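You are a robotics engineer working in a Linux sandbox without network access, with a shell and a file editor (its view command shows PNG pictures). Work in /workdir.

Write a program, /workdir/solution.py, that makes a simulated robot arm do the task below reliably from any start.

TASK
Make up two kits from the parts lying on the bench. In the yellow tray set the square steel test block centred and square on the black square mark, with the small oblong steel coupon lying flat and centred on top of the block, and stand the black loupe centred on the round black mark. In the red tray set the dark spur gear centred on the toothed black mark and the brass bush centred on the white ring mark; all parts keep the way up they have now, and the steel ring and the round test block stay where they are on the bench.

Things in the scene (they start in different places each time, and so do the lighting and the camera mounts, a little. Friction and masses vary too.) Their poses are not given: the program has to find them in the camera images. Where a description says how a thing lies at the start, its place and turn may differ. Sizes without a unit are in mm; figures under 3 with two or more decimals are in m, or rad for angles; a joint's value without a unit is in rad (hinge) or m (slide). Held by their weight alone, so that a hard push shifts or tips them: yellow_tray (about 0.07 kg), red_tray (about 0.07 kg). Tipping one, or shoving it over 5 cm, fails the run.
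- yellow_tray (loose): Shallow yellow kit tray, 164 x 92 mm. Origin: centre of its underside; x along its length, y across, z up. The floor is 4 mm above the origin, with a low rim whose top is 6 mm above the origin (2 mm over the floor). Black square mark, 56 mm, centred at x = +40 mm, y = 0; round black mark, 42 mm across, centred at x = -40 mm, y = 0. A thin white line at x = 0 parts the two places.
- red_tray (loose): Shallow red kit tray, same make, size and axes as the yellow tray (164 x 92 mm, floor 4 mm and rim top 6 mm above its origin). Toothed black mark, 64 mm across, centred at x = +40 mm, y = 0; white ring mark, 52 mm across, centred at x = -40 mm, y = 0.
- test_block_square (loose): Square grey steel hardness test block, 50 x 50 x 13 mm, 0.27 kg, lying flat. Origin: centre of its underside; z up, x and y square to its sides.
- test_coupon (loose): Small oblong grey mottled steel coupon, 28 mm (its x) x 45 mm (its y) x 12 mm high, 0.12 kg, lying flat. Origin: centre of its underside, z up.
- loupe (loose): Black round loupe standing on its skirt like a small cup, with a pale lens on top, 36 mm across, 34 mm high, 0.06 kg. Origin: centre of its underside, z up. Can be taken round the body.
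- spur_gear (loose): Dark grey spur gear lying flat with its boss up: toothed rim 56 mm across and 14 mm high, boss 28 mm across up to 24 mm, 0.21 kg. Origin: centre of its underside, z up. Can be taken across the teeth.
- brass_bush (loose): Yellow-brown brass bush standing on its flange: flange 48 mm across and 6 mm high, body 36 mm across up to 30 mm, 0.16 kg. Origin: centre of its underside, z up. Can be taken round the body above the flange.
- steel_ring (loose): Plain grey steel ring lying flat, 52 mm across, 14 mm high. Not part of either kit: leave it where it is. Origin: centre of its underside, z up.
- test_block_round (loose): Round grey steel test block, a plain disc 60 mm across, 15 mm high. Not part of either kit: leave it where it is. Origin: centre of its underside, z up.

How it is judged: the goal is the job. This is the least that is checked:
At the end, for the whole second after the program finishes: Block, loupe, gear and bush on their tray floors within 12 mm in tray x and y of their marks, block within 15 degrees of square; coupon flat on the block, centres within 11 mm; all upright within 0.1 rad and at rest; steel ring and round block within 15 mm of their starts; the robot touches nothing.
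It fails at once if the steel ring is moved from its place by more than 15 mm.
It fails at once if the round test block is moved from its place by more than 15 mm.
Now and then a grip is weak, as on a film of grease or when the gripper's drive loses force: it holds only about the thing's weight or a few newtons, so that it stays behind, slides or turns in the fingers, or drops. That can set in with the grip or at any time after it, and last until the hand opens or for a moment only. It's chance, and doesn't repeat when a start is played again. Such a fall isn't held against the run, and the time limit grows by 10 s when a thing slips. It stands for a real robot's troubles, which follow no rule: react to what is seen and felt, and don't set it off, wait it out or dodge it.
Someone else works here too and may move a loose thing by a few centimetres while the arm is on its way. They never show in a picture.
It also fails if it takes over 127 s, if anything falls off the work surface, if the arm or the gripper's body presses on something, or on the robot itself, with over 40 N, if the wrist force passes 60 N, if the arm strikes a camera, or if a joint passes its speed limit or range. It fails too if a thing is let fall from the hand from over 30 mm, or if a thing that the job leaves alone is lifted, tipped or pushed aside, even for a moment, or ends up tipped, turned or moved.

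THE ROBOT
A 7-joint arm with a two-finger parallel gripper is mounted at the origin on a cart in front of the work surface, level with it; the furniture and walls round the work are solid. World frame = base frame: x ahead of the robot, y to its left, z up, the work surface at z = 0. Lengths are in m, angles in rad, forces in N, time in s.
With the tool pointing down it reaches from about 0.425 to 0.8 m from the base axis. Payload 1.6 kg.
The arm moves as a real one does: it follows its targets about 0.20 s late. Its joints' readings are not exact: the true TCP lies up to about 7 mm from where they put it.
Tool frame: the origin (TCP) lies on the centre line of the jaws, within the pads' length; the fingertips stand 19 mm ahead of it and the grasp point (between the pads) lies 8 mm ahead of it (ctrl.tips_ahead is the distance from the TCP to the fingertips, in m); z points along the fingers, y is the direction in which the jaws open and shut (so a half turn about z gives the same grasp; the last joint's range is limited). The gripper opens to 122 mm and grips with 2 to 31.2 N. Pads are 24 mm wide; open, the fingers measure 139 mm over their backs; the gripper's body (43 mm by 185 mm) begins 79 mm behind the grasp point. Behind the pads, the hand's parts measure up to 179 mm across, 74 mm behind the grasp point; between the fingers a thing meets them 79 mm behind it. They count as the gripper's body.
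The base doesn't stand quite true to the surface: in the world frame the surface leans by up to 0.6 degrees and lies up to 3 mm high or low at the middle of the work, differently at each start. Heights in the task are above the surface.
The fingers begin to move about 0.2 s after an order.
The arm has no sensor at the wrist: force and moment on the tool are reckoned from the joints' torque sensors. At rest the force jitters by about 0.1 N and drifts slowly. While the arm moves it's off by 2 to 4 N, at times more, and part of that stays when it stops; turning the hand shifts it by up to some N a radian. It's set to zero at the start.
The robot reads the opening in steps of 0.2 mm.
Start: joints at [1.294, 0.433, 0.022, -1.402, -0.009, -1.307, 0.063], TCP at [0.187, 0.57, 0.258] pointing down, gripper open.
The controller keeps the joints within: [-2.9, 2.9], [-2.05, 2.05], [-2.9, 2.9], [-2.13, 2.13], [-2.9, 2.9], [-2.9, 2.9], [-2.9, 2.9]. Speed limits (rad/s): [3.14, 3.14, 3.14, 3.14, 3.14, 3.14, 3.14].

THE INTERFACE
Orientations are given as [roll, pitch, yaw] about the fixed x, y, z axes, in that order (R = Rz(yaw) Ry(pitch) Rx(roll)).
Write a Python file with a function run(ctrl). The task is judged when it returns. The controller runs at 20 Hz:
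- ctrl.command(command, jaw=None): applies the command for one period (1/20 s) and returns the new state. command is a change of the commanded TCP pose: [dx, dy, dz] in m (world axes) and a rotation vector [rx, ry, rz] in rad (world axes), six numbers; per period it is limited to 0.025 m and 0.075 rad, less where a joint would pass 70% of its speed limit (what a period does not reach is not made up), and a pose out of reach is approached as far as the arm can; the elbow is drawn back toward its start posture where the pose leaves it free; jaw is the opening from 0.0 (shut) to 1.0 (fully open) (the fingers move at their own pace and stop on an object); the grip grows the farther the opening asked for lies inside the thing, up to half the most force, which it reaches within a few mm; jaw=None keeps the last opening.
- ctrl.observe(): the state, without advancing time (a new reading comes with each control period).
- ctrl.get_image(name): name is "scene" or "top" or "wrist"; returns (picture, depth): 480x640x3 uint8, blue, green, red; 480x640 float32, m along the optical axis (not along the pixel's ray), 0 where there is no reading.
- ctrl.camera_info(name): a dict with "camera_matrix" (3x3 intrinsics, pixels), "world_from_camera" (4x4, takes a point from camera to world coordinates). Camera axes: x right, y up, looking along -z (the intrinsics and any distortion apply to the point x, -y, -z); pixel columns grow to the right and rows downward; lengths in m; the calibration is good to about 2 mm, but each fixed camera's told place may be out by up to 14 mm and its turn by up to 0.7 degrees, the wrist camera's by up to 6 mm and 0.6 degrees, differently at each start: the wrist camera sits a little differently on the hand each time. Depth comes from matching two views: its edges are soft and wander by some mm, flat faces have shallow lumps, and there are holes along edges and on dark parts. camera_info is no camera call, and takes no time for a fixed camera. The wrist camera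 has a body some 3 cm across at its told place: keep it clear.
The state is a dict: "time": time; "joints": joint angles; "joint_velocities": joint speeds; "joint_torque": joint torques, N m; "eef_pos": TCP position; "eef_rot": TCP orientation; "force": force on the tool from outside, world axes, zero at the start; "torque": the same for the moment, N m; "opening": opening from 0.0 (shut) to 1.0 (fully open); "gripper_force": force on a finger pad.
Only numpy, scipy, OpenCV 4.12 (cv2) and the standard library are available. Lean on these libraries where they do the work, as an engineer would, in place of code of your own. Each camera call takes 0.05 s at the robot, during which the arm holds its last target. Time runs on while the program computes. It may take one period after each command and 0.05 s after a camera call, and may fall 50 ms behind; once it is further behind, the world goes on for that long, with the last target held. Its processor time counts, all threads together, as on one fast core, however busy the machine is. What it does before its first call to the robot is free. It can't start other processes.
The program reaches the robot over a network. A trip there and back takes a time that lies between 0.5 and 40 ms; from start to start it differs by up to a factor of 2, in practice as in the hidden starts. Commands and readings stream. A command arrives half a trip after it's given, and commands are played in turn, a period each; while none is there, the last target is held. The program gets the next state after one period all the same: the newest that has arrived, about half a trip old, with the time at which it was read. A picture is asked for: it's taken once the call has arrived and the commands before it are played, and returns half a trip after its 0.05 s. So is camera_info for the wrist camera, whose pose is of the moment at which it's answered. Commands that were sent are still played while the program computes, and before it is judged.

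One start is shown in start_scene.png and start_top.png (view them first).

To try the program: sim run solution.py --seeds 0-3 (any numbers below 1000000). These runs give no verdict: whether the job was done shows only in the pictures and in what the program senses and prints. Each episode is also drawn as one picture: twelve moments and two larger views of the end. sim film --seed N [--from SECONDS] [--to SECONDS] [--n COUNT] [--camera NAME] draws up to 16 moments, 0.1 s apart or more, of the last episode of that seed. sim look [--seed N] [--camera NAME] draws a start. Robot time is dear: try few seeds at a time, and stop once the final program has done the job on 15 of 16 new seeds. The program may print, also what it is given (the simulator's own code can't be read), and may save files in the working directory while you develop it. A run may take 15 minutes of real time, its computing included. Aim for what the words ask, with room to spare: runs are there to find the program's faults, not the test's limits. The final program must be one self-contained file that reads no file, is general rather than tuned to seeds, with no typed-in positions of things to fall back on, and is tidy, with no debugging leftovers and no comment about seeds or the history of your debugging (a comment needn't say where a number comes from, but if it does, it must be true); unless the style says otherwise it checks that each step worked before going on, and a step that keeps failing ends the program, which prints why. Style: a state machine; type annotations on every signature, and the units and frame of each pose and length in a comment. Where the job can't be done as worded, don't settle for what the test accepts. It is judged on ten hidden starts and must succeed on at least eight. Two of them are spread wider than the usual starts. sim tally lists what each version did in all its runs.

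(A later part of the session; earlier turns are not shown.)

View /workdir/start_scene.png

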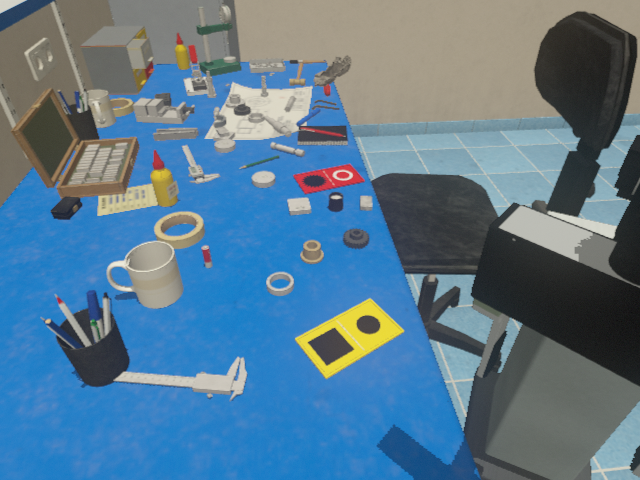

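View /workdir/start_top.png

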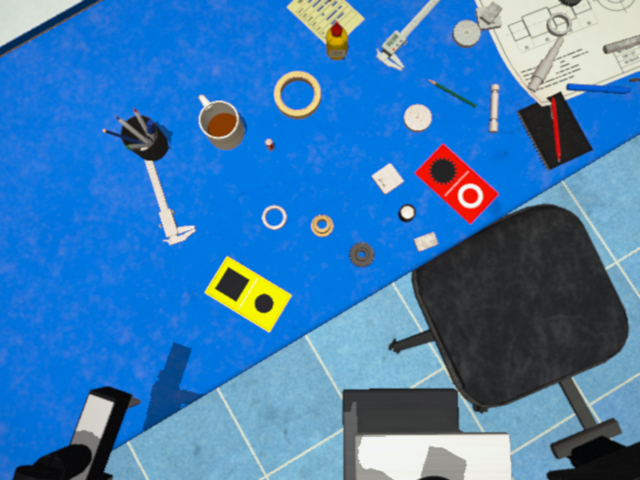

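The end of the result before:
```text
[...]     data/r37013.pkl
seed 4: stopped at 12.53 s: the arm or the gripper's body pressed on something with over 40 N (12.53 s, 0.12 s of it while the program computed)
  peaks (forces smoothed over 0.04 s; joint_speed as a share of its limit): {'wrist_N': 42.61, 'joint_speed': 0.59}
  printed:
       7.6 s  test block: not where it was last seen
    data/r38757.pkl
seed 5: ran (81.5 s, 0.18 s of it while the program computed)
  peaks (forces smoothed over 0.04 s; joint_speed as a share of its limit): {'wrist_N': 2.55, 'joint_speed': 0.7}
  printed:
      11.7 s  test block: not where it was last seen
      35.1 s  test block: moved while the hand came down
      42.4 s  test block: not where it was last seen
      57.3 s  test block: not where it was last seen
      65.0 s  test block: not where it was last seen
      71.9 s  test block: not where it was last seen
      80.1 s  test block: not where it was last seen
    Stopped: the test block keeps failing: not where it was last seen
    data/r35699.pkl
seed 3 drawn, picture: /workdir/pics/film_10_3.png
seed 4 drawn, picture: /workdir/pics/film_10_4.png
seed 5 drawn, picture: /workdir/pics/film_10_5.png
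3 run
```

```bash
cd /workdir; cat > lg.py <<'E'
import pickle,sys,numpy as np
np.set_printoptions(precision=2,suppress=True,linewidth=220)
log,shots,info=pickle.load(open(f'data/r{sys.argv[1]}.pkl','rb'))
a,b,k=float(sys.argv[2]),float(sys.argv[3]),int(sys.argv[4])
for tag,c,j,s in [l for l in log if a<=l[3]['time']<=b][::k]:
    print(f"{s['time']:.2f}",tag[:12],(c[:3]*1e3).round(1),round(c[3],2),((s['eef_pos']-c[:3])*1e3).round(1),s['eef_rot']-[0,0,c[3]],s['joints'] if len(sys.argv)>5 else '',s['force'].round(1),f"{j*122:.0f} {s['opening']*122:.1f} {s['gripper_force']:.1f}")
E
python3 lg.py 38757 0 13 3 j; python3 lg.py 35699 0 13 6 j
```

View /workdir/pics/film_10_4.png

```text
0.47 search:test  [187. 570. 258.] 1.26 [-6.5  0.1 -3.8] [-3.13  0.    0.  ] [ 1.3   0.43  0.03 -1.41 -0.   -1.3   0.06] [ 0.7  0.5 -0. ] 122 122.0 0.0
0.62 search:test  [189.8 566.3 257.4] 1.25 [-9.3  3.7 -3.1] [-3.13  0.    0.01] [ 1.3   0.43  0.03 -1.41 -0.   -1.3   0.06] [ 1.   1.  -0.1] 122 122.0 0.0
0.77 search:test  [198.1 555.4 255.4] 1.23 [-13.9  12.6   0.7] [-3.14  0.    0.03] [ 1.3   0.43  0.02 -1.41 -0.   -1.3   0.06] [ 0.9  0.5 -0.4] 122 122.0 0.0
0.92 search:test  [211.7 537.6 252.3] 1.18 [-16.3  19.7   2.7] [-3.14 -0.    0.04] [ 1.28  0.42  0.01 -1.43 -0.   -1.29  0.07] [1.  0.9 0.6] 122 122.0 0.0
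1.07 search:test  [230.1 513.6 248.1] 1.13 [-20.7  26.8   4.3] [-3.14 -0.    0.06] [ 1.26  0.4  -0.01 -1.47  0.   -1.27  0.07] [1.5 2.  0.2] 122 122.0 0.0
1.22 search:test  [252.7 484.  242.9] 1.06 [-25.   33.5   5.7] [ 3.14 -0.    0.07] [ 1.24  0.38 -0.03 -1.51  0.01 -1.25  0.07] [ 0.5  2.3 -0.7] 122 122.0 0.0
1.37 search:test  [278.7 449.9 236.9] 0.98 [-29.   39.4   6.9] [ 3.14 -0.    0.08] [ 1.2   0.36 -0.06 -1.56  0.02 -1.23  0.07] [1.  2.2 1.3] 122 122.0 0.0
1.52 search:test  [307.4 412.3 230.3] 0.9 [-32.2  44.    8. ] [ 3.14 -0.    0.09] [ 1.16  0.33 -0.1  -1.61  0.03 -1.2   0.07] [-0.6  1.9  0.1] 122 122.0 0.0
1.67 search:test  [337.7 372.6 223.3] 0.8 [-34.3  47.2   8.7] [ 3.14 -0.    0.1 ] [ 1.11  0.32 -0.13 -1.65  0.04 -1.18  0.06] [0.4 3.2 0.7] 122 122.0 0.0
1.82 search:test  [368.7 332.  216.1] 0.71 [-35.4  48.8   9.1] [-3.14 -0.    0.1 ] [ 1.05  0.31 -0.17 -1.69  0.05 -1.15  0.05] [-1.   2.   0.4] 122 122.0 0.0
1.97 search:test  [399.4 291.8 209. ] 0.62 [-35.4  48.9   9.3] [-3.14 -0.    0.1 ] [ 0.98  0.3  -0.2  -1.71  0.07 -1.13  0.03] [-0.1  3.  -0.7] 122 122.0 0.0
2.12 search:test  [428.7 253.4 202.3] 0.53 [-34.4  47.   12.5] [-3.14 -0.01  0.1 ] [ 0.9   0.3  -0.23 -1.72  0.08 -1.11  0.01] [-0.9  2.6 -0. ] 122 122.0 0.0
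2.27 search:test  [455.7 218.1 196.1] 0.45 [-33.2  43.4  12.5] [-3.14 -0.01  0.09] [ 0.82  0.32 -0.26 -1.73  0.09 -1.1  -0.01] [-1.   2.4  0. ] 122 122.0 0.0
2.42 search:test  [479.6 186.9 190.6] 0.38 [-33.3  36.7   9.4] [-3.14  0.    0.08] [ 0.74  0.34 -0.28 -1.72  0.11 -1.09 -0.02] [0.  3.4 0.1] 122 122.0 0.0
2.57 search:test  [499.4 160.9 186. ] 0.32 [-29.   29.7   8.4] [-3.14  0.    0.06] [ 0.67  0.37 -0.29 -1.71  0.12 -1.09 -0.04] [ 1.   4.1 -0. ] 122 122.0 0.0
2.72 search:test  [514.7 140.9 182.5] 0.27 [-22.5  19.5   7.3] [-3.14  0.    0.04] [ 0.6   0.39 -0.29 -1.69  0.13 -1.08 -0.05] [-0.1  3.1 -0.7] 122 122.0 0.0
2.87 search:test  [524.8 127.6 180.1] 0.24 [-16.5  11.6   6.1] [-3.14 -0.    0.02] [ 0.55  0.41 -0.29 -1.67  0.13 -1.08 -0.05] [0.5 3.7 1. ] 122 122.0 0.0
3.02 search:test  [529.5 121.5 179.1] 0.23 [-9.1  2.8  4.4] [ 3.14 -0.    0.  ] [ 0.51  0.42 -0.29 -1.65  0.13 -1.08 -0.05] [-0.9  1.8  1.4] 122 122.0 0.0
3.17 search:test  [529.8 121.1 179. ] 0.22 [-3.1  0.3  1.5] [-3.14 -0.   -0.  ] [ 0.49  0.44 -0.28 -1.64  0.13 -1.08 -0.05] [-0.2  4.  -0.1] 122 122.0 0.0
3.32 search:test  [529.8 121.1 179. ] 0.22 [-1.2  0.3  0. ] [-3.14 -0.   -0.01] [ 0.48  0.44 -0.26 -1.64  0.13 -1.08 -0.04] [0.9 3.5 1.6] 122 122.0 0.0
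3.55 search:test  [529.8 121.1 182.1] 0.22 [-0.1  0.8 -4.1] [ 3.14  0.   -0.  ] [ 0.47  0.44 -0.25 -1.64  0.12 -1.08 -0.04] [1.6 3.2 0.8] 122 122.0 0.0
3.70 search:test  [529.8 121.1 197.6] 0.22 [ -0.6   0.5 -19. ] [ 3.14  0.01 -0.  ] [ 0.46  0.44 -0.24 -1.64  0.11 -1.09 -0.03] [ 0.7  3.1 -0.6] 122 122.0 0.0
3.85 search:test  [529.8 121.1 222.5] 0.22 [ -0.3   0.4 -29.9] [ 3.14  0.01 -0.  ] [ 0.45  0.42 -0.23 -1.62  0.1  -1.12 -0.02] [ 1.   3.6 -1.5] 122 122.0 0.0
4.00 search:test  [529.8 121.1 250.8] 0.22 [  0.3   0.4 -34.3] [ 3.14  0.   -0.01] [ 0.45  0.4  -0.22 -1.59  0.09 -1.17 -0.01] [ 0.3  2.5 -1.2] 122 122.0 0.0
4.15 search:test  [529.8 121.1 275.7] 0.22 [  0.5   0.4 -32.4] [ 3.14  0.   -0.01] [ 0.44  0.37 -0.21 -1.55  0.08 -1.23 -0.  ] [-0.6  2.7 -0.5] 122 122.0 0.0
4.30 search:test  [529.8 121.1 291.2] 0.22 [  0.7   0.4 -23.3] [ 3.14  0.   -0.01] [ 0.43  0.36 -0.2  -1.51  0.07 -1.28  0.  ] [ 1.4  1.7 -0.9] 122 122.0 0.0
4.45 search:test  [528.2 120.8 294.4] 0.22 [ 2.   0.6 -9.6] [ 3.14 -0.   -0.01] [ 0.42  0.34 -0.19 -1.48  0.06 -1.32  0.01] [ 0.4  3.5 -0.5] 122 122.0 0.0
4.60 search:test  [507.  115.9 294.4] 0.22 [20.3  5.  -2.2] [ 3.14 -0.   -0.01] [ 0.42  0.33 -0.18 -1.48  0.06 -1.34  0.01] [ 0.9  3.7 -0.5] 122 122.0 0.0
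4.75 search:test  [474.6 108.5 294.4] 0.22 [35.5  7.3  0.8] [ 3.14 -0.   -0.01] [ 0.42  0.29 -0.18 -1.52  0.05 -1.33  0.02] [1.3 3.  0.8] 122 122.0 0.0
4.90 search:test  [453.4 103.7 294.4] 0.22 [29.3  5.9  2.4] [-3.14 -0.   -0.01] [ 0.43  0.24 -0.18 -1.59  0.04 -1.31  0.03] [ 2.7  3.8 -0.4] 122 122.0 0.0
5.05 search:test  [451.8 103.3 294.4] 0.22 [9.  3.2 3.1] [-3.14 -0.   -0.  ] [ 0.45  0.19 -0.18 -1.64  0.04 -1.31  0.04] [1.3 3.4 0.2] 122 122.0 0.0
5.20 search:test  [451.8 103.3 294.4] 0.22 [2.  1.8 1.4] [-3.14 -0.   -0.  ] [ 0.45  0.18 -0.18 -1.66  0.03 -1.3   0.04] [1.8 3.1 0.6] 122 122.0 0.0
5.35 search:test  [451.8 103.3 294.4] 0.22 [0.2 1.5 0. ] [-3.14  0.   -0.  ] [ 0.44  0.17 -0.17 -1.67  0.03 -1.3   0.05] [1.4 2.9 0.4] 122 122.0 0.0
5.58 approach:tes [451.8 103.3 297.5] 0.22 [-0.2  0.8 -3.6] [ 3.14  0.   -0.  ] [ 0.44  0.17 -0.16 -1.67  0.03 -1.3   0.05] [1.4 3.5 0.4] 68 122.0 0.0
5.72 approach:tes [451.8 103.3 313. ] 0.22 [ -0.8   0.2 -17.5] [ 3.14  0.   -0.  ] [ 0.43  0.17 -0.16 -1.67  0.03 -1.3   0.05] [ 1.   3.8 -0.6] 68 115.3 0.0
5.88 approach:tes [451.8 103.3 337.9] 0.22 [ -2.4  -0.5 -28.4] [ 3.14  0.01 -0.01] [ 0.43  0.16 -0.15 -1.65  0.02 -1.34  0.05] [ 0.6  3.4 -0.5] 68 88.0 0.0
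6.03 approach:tes [451.8 103.3 366.3] 0.22 [ -1.2  -0.2 -33.7] [ 3.14  0.   -0.01] [ 0.42  0.15 -0.14 -1.6   0.02 -1.4   0.05] [ 1.2  3.7 -1.6] 68 69.2 0.0
6.17 approach:tes [451.8 103.3 391.3] 0.22 [ -0.9  -0.2 -32.1] [ 3.14  0.   -0.01] [ 0.41  0.14 -0.13 -1.54  0.02 -1.46  0.06] [ 1.1  3.8 -1. ] 68 68.0 0.0
6.33 approach:tes [451.8 103.3 406.8] 0.22 [ -0.8  -0.2 -23.1] [ 3.14  0.   -0.01] [ 0.41  0.14 -0.13 -1.49  0.02 -1.52  0.06] [ 0.7  1.4 -0.1] 68 68.0 0.0
6.47 approach:tes [453.5 103.8 409.9] 0.23 [-2.4 -0.8 -9.5] [ 3.14  0.   -0.01] [ 0.4   0.13 -0.12 -1.45  0.02 -1.56  0.06] [ 0.6  3.3 -1. ] 68 68.0 0.0
6.62 approach:tes [477.8 111.3 409.9] 0.23 [-23.8  -7.4  -0.2] [-3.14 -0.   -0.01] [ 0.39  0.14 -0.11 -1.43  0.02 -1.58  0.06] [-0.5  1.3 -0.2] 68 68.0 0.0
6.78 approach:tes [519.3 124.1 409.9] 0.24 [-44.3 -13.    2.6] [ 3.14 -0.01 -0.01] [ 0.38  0.18 -0.1  -1.37  0.02 -1.59  0.06] [-1.1  3.1  0.1] 68 68.0 0.0
6.92 approach:tes [557.2 135.8 409.9] 0.24 [-46.4 -13.4   3.3] [ 3.14 -0.   -0.01] [ 0.36  0.25 -0.08 -1.27  0.02 -1.61  0.05] [-0.8  2.4  0. ] 68 68.0 0.0
7.08 approach:tes [572.4 140.5 409.9] 0.24 [-24.6  -6.    2.5] [ 3.14 -0.01 -0.01] [ 0.34  0.33 -0.06 -1.17  0.02 -1.63  0.05] [1.3 2.7 0.9] 68 68.0 0.0
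7.22 approach:tes [572.4 140.5 409.9] 0.24 [-7.  -0.7  1.5] [-3.14 -0.01 -0.01] [ 0.32  0.37 -0.04 -1.11  0.01 -1.65  0.05] [0.6 3.1 0.3] 68 68.0 0.0
7.38 approach:tes [572.4 140.5 409.9] 0.24 [-2.   0.2  1.2] [-3.14 -0.01 -0.01] [ 0.32  0.38 -0.03 -1.1   0.01 -1.66  0.05] [0.9 3.8 0.2] 68 68.0 0.0
7.61 search:test  [572.4 140.5 409.9] 0.24 [-0.4  0.2  0.2] [-3.14 -0.   -0.  ] [ 0.31  0.39 -0.02 -1.09  0.01 -1.66  0.05] [-0.2  3.4 -0.9] 122 68.0 0.0
7.76 search:test  [572.4 140.5 416.9] 0.24 [-0.2  0.2 -6.7] [-3.14 -0.   -0.  ] [ 0.31  0.39 -0.02 -1.09  0.01 -1.66  0.05] [ 0.7  3.4 -1.5] 122 68.0 0.0
7.91 search:test  [572.4 140.5 436.2] 0.24 [ -0.2   0.2 -19.3] [-3.14  0.   -0.  ] [ 0.31  0.39 -0.01 -1.07  0.01 -1.68  0.05] [ 0.6  3.7 -0.5] 122 83.0 0.0
8.06 search:test  [572.4 140.5 463.2] 0.24 [  0.1   0.3 -29.2] [ 3.14  0.   -0.  ] [ 0.3   0.39 -0.   -1.02  0.   -1.73  0.06] [ 1.   3.  -1.5] 122 111.8 0.0
8.21 search:test  [572.4 140.5 491.3] 0.24 [  0.5   0.4 -32.6] [ 3.14 -0.   -0.  ] [ 0.29  0.4   0.01 -0.95 -0.   -1.79  0.06] [ 1.1  3.7 -0.6] 122 121.6 0.0
8.36 search:test  [572.4 140.5 513.8] 0.24 [  0.7   0.5 -28.3] [ 3.14 -0.   -0.  ] [ 0.28  0.42  0.03 -0.85 -0.01 -1.87  0.06] [ 1.2  2.8 -1.2] 122 122.0 0.0
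8.51 search:test  [572.4 140.5 525.3] 0.24 [  0.6   0.4 -17.3] [ 3.14 -0.   -0.  ] [ 0.28  0.44  0.04 -0.77 -0.02 -1.94  0.07] [ 1.6  3.3 -0.8] 122 122.0 0.0
8.66 search:test  [566.9 139.1 526.1] 0.24 [ 5.7  1.5 -5.5] [ 3.14 -0.   -0.  ] [ 0.27  0.45  0.05 -0.71 -0.03 -1.98  0.07] [ 1.3  2.  -0.2] 122 122.0 0.0
8.81 search:test  [548.7 134.7 526.1] 0.24 [20.5  4.9 -4.9] [ 3.14  0.   -0.  ] [ 0.27  0.44  0.06 -0.72 -0.03 -1.98  0.07] [ 2.3  2.7 -0.4] 122 122.0 0.0
8.96 search:test  [543.2 133.3 526.1] 0.24 [12.8  2.5 -3. ] [ 3.14  0.   -0.  ] [ 0.27  0.41  0.05 -0.77 -0.02 -1.97  0.07] [ 1.9  3.4 -0.1] 122 122.0 0.0
9.11 search:test  [543.2 133.3 526.1] 0.24 [ 3.9 -0.1 -1.6] [ 3.14  0.   -0.01] [ 0.27  0.38  0.05 -0.8  -0.02 -1.96  0.08] [1.8 3.5 0.7] 122 122.0 0.0
9.26 search:test  [543.2 133.3 526.1] 0.24 [ 1.3 -0.8 -1.3] [ 3.14  0.   -0.01] [ 0.27  0.38  0.05 -0.81 -0.02 -1.96  0.08] [1.2 3.7 0.5] 122 122.0 0.0
9.54 search:test  [543.2 133.3 529.2] 0.24 [ 0.1 -1.1 -3.6] [ 3.14  0.   -0.01] [ 0.27  0.37  0.05 -0.82 -0.02 -1.95  0.08] [0.9 2.9 0.7] 122 122.0 0.0
9.69 search:test  [543.2 133.3 544.6] 0.24 [ -1.    0.1 -16.1] [-3.14  0.   -0.01] [ 0.27  0.37  0.06 -0.81 -0.02 -1.96  0.08] [ 0.8  2.8 -1.9] 122 122.0 0.0
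9.84 search:test  [543.2 133.3 569.4] 0.24 [ -4.5   1.4 -22.3] [ 3.14 -0.   -0.  ] [ 0.27  0.38  0.07 -0.74 -0.03 -2.01  0.08] [ 0.6  3.5 -0.7] 122 122.0 0.0
9.99 search:test  [543.2 133.3 597.6] 0.24 [ -3.8   3.  -27.5] [ 3.14 -0.01  0.  ] [ 0.27  0.41  0.09 -0.63 -0.04 -2.09  0.09] [ 0.3  2.8 -1.3] 122 122.0 0.0
10.14 search:test  [543.2 133.3 622.4] 0.24 [ -3.5   2.6 -24.1] [ 3.14 -0.01  0.  ] [ 0.27  0.48  0.12 -0.44 -0.08 -2.22  0.09] [0.1 3.6 1.1] 122 122.0 0.0
10.29 search:test  [543.2 133.3 637.9] 0.24 [ -1.6  -0.5 -19.5] [ 3.12 -0.01  0.  ] [ 0.26  0.54  0.26 -0.24 -0.22 -2.35  0.09] [0.3 2.4 0.9] 122 122.0 0.0
10.44 search:test  [541.7 132.9 641. ] 0.24 [ -1.9   4.  -16.7] [ 3.13 -0.01  0.01] [ 0.24  0.57  0.52 -0.16 -0.45 -2.43  0.1 ] [0.2 2.6 0. ] 122 122.0 0.0
10.59 search:test  [520.5 127.7 641. ] 0.24 [ 19.    4.4 -14.2] [ 3.14 -0.01  0.  ] [ 0.25  0.59  0.59 -0.08 -0.53 -2.47  0.08] [0.8 4.5 0.9] 122 122.0 0.0
10.74 search:test  [488.3 119.8 641. ] 0.24 [ 42.7  -2.6 -14.9] [-3.14 -0.   -0.02] [ 0.31  0.67  0.48  0.13 -0.56 -2.58 -0.02] [ 1.2  2.7 -0.3] 122 122.0 0.0
10.89 search:test  [467.1 114.6 641. ] 0.24 [ 37.6  -1.8 -15. ] [-3.14  0.   -0.01] [ 0.37  0.75  0.38  0.34 -0.61 -2.69 -0.14] [1.1 4.7 0.8] 122 122.0 0.0
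11.04 search:test  [465.6 114.3 641. ] 0.24 [ 16.9  -2.1 -15.1] [-3.14 -0.   -0.02] [ 0.4   0.79  0.32  0.47 -0.65 -2.77 -0.21] [2.3 3.6 0.8] 122 122.0 0.0
11.19 search:test  [465.6 114.3 641. ] 0.24 [ 15.9  -3.5 -15.9] [-3.14 -0.03 -0.05] [ 0.4   0.81  0.3   0.51 -0.66 -2.77 -0.2 ] [21.9  8.6 -5.8] 122 122.0 0.0
11.34 search:test  [465.6 114.3 641. ] 0.24 [ 15.3  -3.6 -16. ] [-3.14 -0.03 -0.06] [ 0.4   0.81  0.3   0.52 -0.66 -2.77 -0.2 ] [26.5  9.9 -6.9] 122 122.0 0.0
11.49 search:test  [465.6 114.3 641. ] 0.24 [ 15.1  -3.6 -16. ] [-3.14 -0.03 -0.06] [ 0.4   0.81  0.29  0.52 -0.66 -2.77 -0.2 ] [27.6 10.8 -8.3] 122 122.0 0.0
11.64 search:test  [480.7 110.6 625. ] 0.18 [-0. -0.  0.] [-3.14 -0.03 -0.  ] [ 0.4   0.81  0.29  0.52 -0.66 -2.77 -0.2 ] [28.1 10.9 -8.8] 122 122.0 0.0
11.79 search:test  [465.6 114.3 641. ] 0.24 [ 14.6  -3.4 -14.4] [ 3.14 -0.03 -0.05] [ 0.4   0.81  0.29  0.51 -0.65 -2.77 -0.2 ] [33.1  8.1 -1.8] 122 122.0 0.0
11.94 search:test  [465.6 114.3 641. ] 0.24 [ 8.9 -2.5 -7.2] [ 3.14 -0.04 -0.03] [ 0.41  0.79  0.29  0.49 -0.65 -2.77 -0.21] [38.   4.2  7.2] 122 122.0 0.0
12.09 search:test  [465.6 114.3 641. ] 0.24 [ 7.1  0.5 -5.6] [ 3.14 -0.04 -0.02] [ 0.41  0.78  0.29  0.49 -0.65 -2.77 -0.21] [40.2  2.8 10.1] 122 122.0 0.0
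12.24 search:test  [465.6 114.3 641. ] 0.24 [ 6.5  2.1 -5.3] [ 3.14 -0.03 -0.02] [ 0.42  0.78  0.29  0.49 -0.65 -2.77 -0.21] [39.9  4.3 11.6] 122 122.0 0.0
12.39 search:test  [472.1 115.8 635.8] 0.22 [-0.  0.  0.] [ 3.14 -0.03  0.  ] [ 0.42  0.78  0.29  0.49 -0.65 -2.77 -0.21] [40.1  4.5 11.6] 122 122.0 0.0
0.42 search:test  [187. 570. 258.] 1.26 [-4.8 -0.1 -9.5] [-3.14  0.01  0.  ] [ 1.3   0.44  0.03 -1.41 -0.01 -1.3   0.06] [2.  0.6 1.1] 122 122.0 0.0
0.72 search:test  [199.1 555.3 255.2] 1.22 [-13.9  12.6  -5. ] [-3.14  0.01  0.03] [ 1.29  0.44  0.02 -1.41 -0.01 -1.3   0.06] [ 0.  -0.1  1.2] 122 122.0 0.0
1.02 search:test  [233.7 513.3 247.3] 1.13 [-20.4  24.8   3.1] [3.14 0.   0.05] [ 1.26  0.4  -0.01 -1.47  0.01 -1.27  0.07] [0.1 0.2 1.6] 122 122.0 0.0
1.32 search:test  [286.  449.9 235.3] 0.98 [-28.2  35.7   6.6] [ 3.14 -0.    0.08] [ 1.19  0.36 -0.07 -1.56  0.02 -1.22  0.07] [0.9 0.2 2.1] 122 122.0 0.0
1.62 search:test  [348.5 374.1 221. ] 0.8 [-32.9  42.1   8.2] [ 3.14 -0.    0.09] [ 1.09  0.33 -0.14 -1.64  0.05 -1.17  0.05] [1.1 0.4 1.2] 122 122.0 0.0
1.92 search:test  [412.6 296.3 206.3] 0.62 [-33.4  42.5  10.5] [-3.14 -0.01  0.09] [ 0.95  0.32 -0.2  -1.69  0.07 -1.13  0.02] [1.2 0.4 2.2] 122 122.0 0.0
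2.22 search:test  [469.2 227.7 193.3] 0.46 [-31.1  35.4  10.4] [-3.14 -0.01  0.08] [ 0.8   0.35 -0.25 -1.7   0.1  -1.1  -0.02] [2.3 0.1 2.3] 122 122.0 0.0
2.52 search:test  [510.3 177.7 183.9] 0.34 [-23.5  22.7   7.6] [-3.14 -0.    0.05] [ 0.65  0.4  -0.27 -1.67  0.12 -1.09 -0.04] [ 1.8 -0.3  2.2] 122 122.0 0.0
2.82 search:test  [530.3 153.5 179.3] 0.28 [-10.5   4.1   5.1] [ 3.14 -0.    0.01] [ 0.55  0.43 -0.27 -1.63  0.13 -1.09 -0.05] [ 2.4 -0.4  1.3] 122 122.0 0.0
3.12 search:test  [531.6 151.8 179. ] 0.28 [-1.4 -0.   0.3] [-3.14 -0.   -0.  ] [ 0.52  0.45 -0.25 -1.62  0.12 -1.09 -0.04] [ 1.6 -0.5  1.4] 122 122.0 0.0
3.49 search:test  [531.6 151.8 191.2] 0.28 [ -1.    2.2 -13.1] [ 3.14  0.01 -0.  ] [ 0.5   0.45 -0.22 -1.61  0.11 -1.09 -0.03] [ 2.4 -1.6  0.2] 122 122.0 0.0
3.79 search:test  [531.6 151.8 241.7] 0.28 [ -0.3   2.1 -30.8] [ 3.14  0.   -0.  ] [ 0.49  0.42 -0.21 -1.57  0.09 -1.17 -0.01] [ 3.8 -1.7  1.2] 122 122.0 0.0
4.09 search:test  [531.6 151.8 287.8] 0.28 [  0.3   1.8 -24.6] [ 3.14  0.   -0.  ] [ 0.47  0.38 -0.19 -1.49  0.07 -1.28  0.  ] [ 2.6 -0.8  1.7] 122 122.0 0.0
4.39 search:test  [518.4 148.1 294.8] 0.28 [11.5  4.2 -4.1] [ 3.14  0.   -0.  ] [ 0.46  0.35 -0.17 -1.45  0.06 -1.34  0.01] [ 2.8 -1.1  1.4] 122 122.0 0.0
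4.69 search:test  [460.8 131.6 294.8] 0.28 [31.1  6.1  2. ] [-3.14 -0.   -0.01] [ 0.47  0.26 -0.16 -1.55  0.04 -1.32  0.03] [ 3.6 -1.1  1.4] 122 122.0 0.0
4.99 search:test  [454.7 129.9 294.8] 0.28 [ 3.6 -0.9  1.8] [ 3.14 -0.   -0.01] [ 0.48  0.2  -0.16 -1.64  0.03 -1.31  0.04] [ 2.6 -0.8  2.6] 122 122.0 0.0
5.29 search:test  [454.7 129.9 294.8] 0.28 [-0.2  1.3 -0.4] [ 3.14  0.   -0.  ] [ 0.48  0.19 -0.15 -1.65  0.03 -1.3   0.04] [ 3.1 -0.8  1.9] 122 122.0 0.0
5.66 search:test  [454.7 129.9 301.7] 0.28 [-0.1  0.8 -7.1] [ 3.14 -0.   -0.  ] [ 0.47  0.19 -0.14 -1.65  0.03 -1.3   0.05] [ 3.3 -2.2  0.6] 122 122.0 0.0
5.96 search:test  [454.7 129.9 347.8] 0.28 [ -0.5  -0.1 -28.1] [ 3.14  0.   -0.  ] [ 0.46  0.17 -0.13 -1.61  0.02 -1.36  0.05] [ 3.2 -0.2  1.3] 122 122.0 0.0
6.26 search:test  [454.7 129.9 398.2] 0.28 [  0.9   0.3 -27. ] [-3.14 -0.   -0.  ] [ 0.45  0.16 -0.12 -1.5   0.02 -1.49  0.06] [ 2.4 -0.7  0.1] 122 122.0 0.0
6.56 search:test  [459.7 134.6 410.4] 0.28 [-4.5 -4.5 -5.4] [-3.14 -0.   -0.01] [ 0.43  0.15 -0.1  -1.42  0.02 -1.57  0.06] [ 2.2 -1.3  1.3] 122 122.0 0.0
6.86 search:test  [516.5 188.3 410.4] 0.34 [-33.4 -34.3   3. ] [ 3.14 -0.   -0.04] [ 0.42  0.22 -0.06 -1.32  0.01 -1.6   0.06] [ 0.9 -1.2  1.8] 122 122.0 0.0
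7.16 search:test  [555.8 225.4 410.4] 0.39 [-15.9 -17.5   2. ] [-3.14 -0.01 -0.02] [ 0.43  0.36 -0.   -1.13  0.   -1.65  0.06] [ 1.7 -2.4  1. ] 122 122.0 0.0
7.46 search:test  [555.8 225.4 410.4] 0.39 [-1.1 -2.2  1.1] [ 3.14 -0.   -0.01] [ 0.43  0.4   0.02 -1.07 -0.01 -1.67  0.06] [ 1.7 -1.1  1.5] 122 122.0 0.0
7.83 approach:tes [555.8 225.4 410.4] 0.39 [-0.4  0.4 -0.2] [ 3.14 -0.   -0.  ] [ 0.43  0.4   0.03 -1.06 -0.01 -1.67  0.07] [ 1.7 -0.9  1.2] 68 122.0 0.0
8.13 approach:tes [555.8 225.4 436.6] 0.39 [ -0.2   0.2 -17.9] [ 3.14  0.   -0.  ] [ 0.42  0.41  0.03 -1.04 -0.01 -1.7   0.07] [2.  0.1 0.7] 68 103.9 0.0
8.43 approach:tes [555.8 225.4 491.6] 0.39 [  0.5   0.5 -29.5] [ 3.14 -0.   -0.  ] [ 0.41  0.42  0.05 -0.9  -0.02 -1.81  0.07] [ 2.1 -0.4  0.9] 68 68.4 0.0
8.73 approach:tes [555.8 225.4 525.5] 0.39 [  0.6   0.4 -15.3] [ 3.14 -0.   -0.  ] [ 0.4   0.46  0.09 -0.72 -0.04 -1.96  0.08] [ 2.3 -0.3  1.2] 68 68.0 0.0
9.03 approach:tes [569.8 228.6 526.3] 0.27 [-11.9  -3.   -0.8] [3.14 0.01 0.08] [ 0.4   0.49  0.1  -0.63 -0.05 -2.03  0.12] [ 0.8 -0.3  1.1] 68 68.0 0.0
9.33 approach:tes [612.1 238.4 526.3] -0.09 [-24.   -7.1   1.7] [3.14 0.   0.2 ] [ 0.4   0.6   0.1  -0.42 -0.07 -2.12  0.35] [ 2.6 -1.   2.7] 68 68.0 0.0
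9.63 approach:tes [651.6 247.4 526.3] -0.43 [-31.   -7.   -5.6] [ 3.14 -0.    0.25] [ 0.38  0.75  0.4  -0.13 -0.36 -2.27  0.63] [ 3.4 -0.4  2.9] 68 68.0 0.0
9.93 approach:tes [660.7 249.5 526.3] -0.51 [-23.9 -16.8 -19.8] [3.14 0.02 0.2 ] [ 0.27  0.75  0.98 -0.17 -0.82 -2.3   0.78] [ 3.6 -1.7  1.7] 68 68.0 0.0
10.23 approach:tes [660.7 249.5 526.3] -0.51 [-21.4 -17.6 -21.8] [3.14 0.02 0.19] [ 0.23  0.75  1.13 -0.21 -0.93 -2.31  0.81] [ 4.6 -1.6  0.9] 68 68.0 0.0
10.53 approach:tes [660.7 249.5 526.3] -0.51 [-28.   -9.7 -15.2] [3.14 0.01 0.2 ] [ 0.23  0.74  1.14 -0.22 -0.94 -2.31  0.81] [ 4.  -1.3  1.2] 68 68.0 0.0
10.83 approach:tes [660.7 249.5 526.3] -0.51 [-28.1 -11.  -14. ] [3.14 0.01 0.2 ] [ 0.23  0.73  1.14 -0.22 -0.94 -2.31  0.81] [ 3.4 -1.4  2.9] 68 68.0 0.0
11.13 approach:tes [660.7 249.5 526.3] -0.51 [-29.1  -8.6 -14.1] [3.14 0.01 0.21] [ 0.23  0.73  1.14 -0.23 -0.94 -2.31  0.81] [ 3.6 -1.7  1.5] 68 68.0 0.0
11.43 approach:tes [642.2 243.7 517.3] -0.38 [-10.4  -4.5  -2.5] [3.14 0.01 0.06] [ 0.22  0.73  1.21 -0.23 -1.   -2.31  0.83] [ 3.5 -1.   1.2] 68 68.0 0.0
11.80 search:test  [642.2 243.7 518. ] -0.38 [-9.8 -4.6 -3.3] [3.14 0.01 0.06] [ 0.21  0.74  1.26 -0.23 -1.04 -2.32  0.83] [ 2.1 -1.5  1.3] 122 68.0 0.0
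12.10 search:test  [642.2 243.7 551.6] -0.38 [-12.7  -5.6 -31. ] [3.14 0.01 0.06] [ 0.18  0.76  1.6  -0.23 -1.36 -2.37  0.82] [ 4.1 -1.1  0.6] 122 95.7 0.0
12.40 search:test  [642.2 243.7 606.1] -0.38 [-27.7 -13.  -65.7] [-3.14  0.01  0.05] [ 0.15  0.75  1.82 -0.22 -1.56 -2.42  0.81] [ 4.2 -2.1  0.6] 122 121.8 0.0
12.70 search:test  [642.2 243.7 632.1] -0.38 [-48.6 -23.6 -61.8] [-3.13 -0.01  0.05] [ 0.13  0.7   1.85 -0.23 -1.57 -2.45  0.81] [ 3.1 -1.8  1.3] 122 122.0 0.0
13.00 search:test  [639.8 242.5 632.1] -0.19 [-52.3 -22.3 -55.9] [-3.13 -0.01 -0.07] [ 0.17  0.68  1.72 -0.18 -1.5  -2.45  0.72] [ 3.6 -1.9  0.9] 122 122.0 0.0
```

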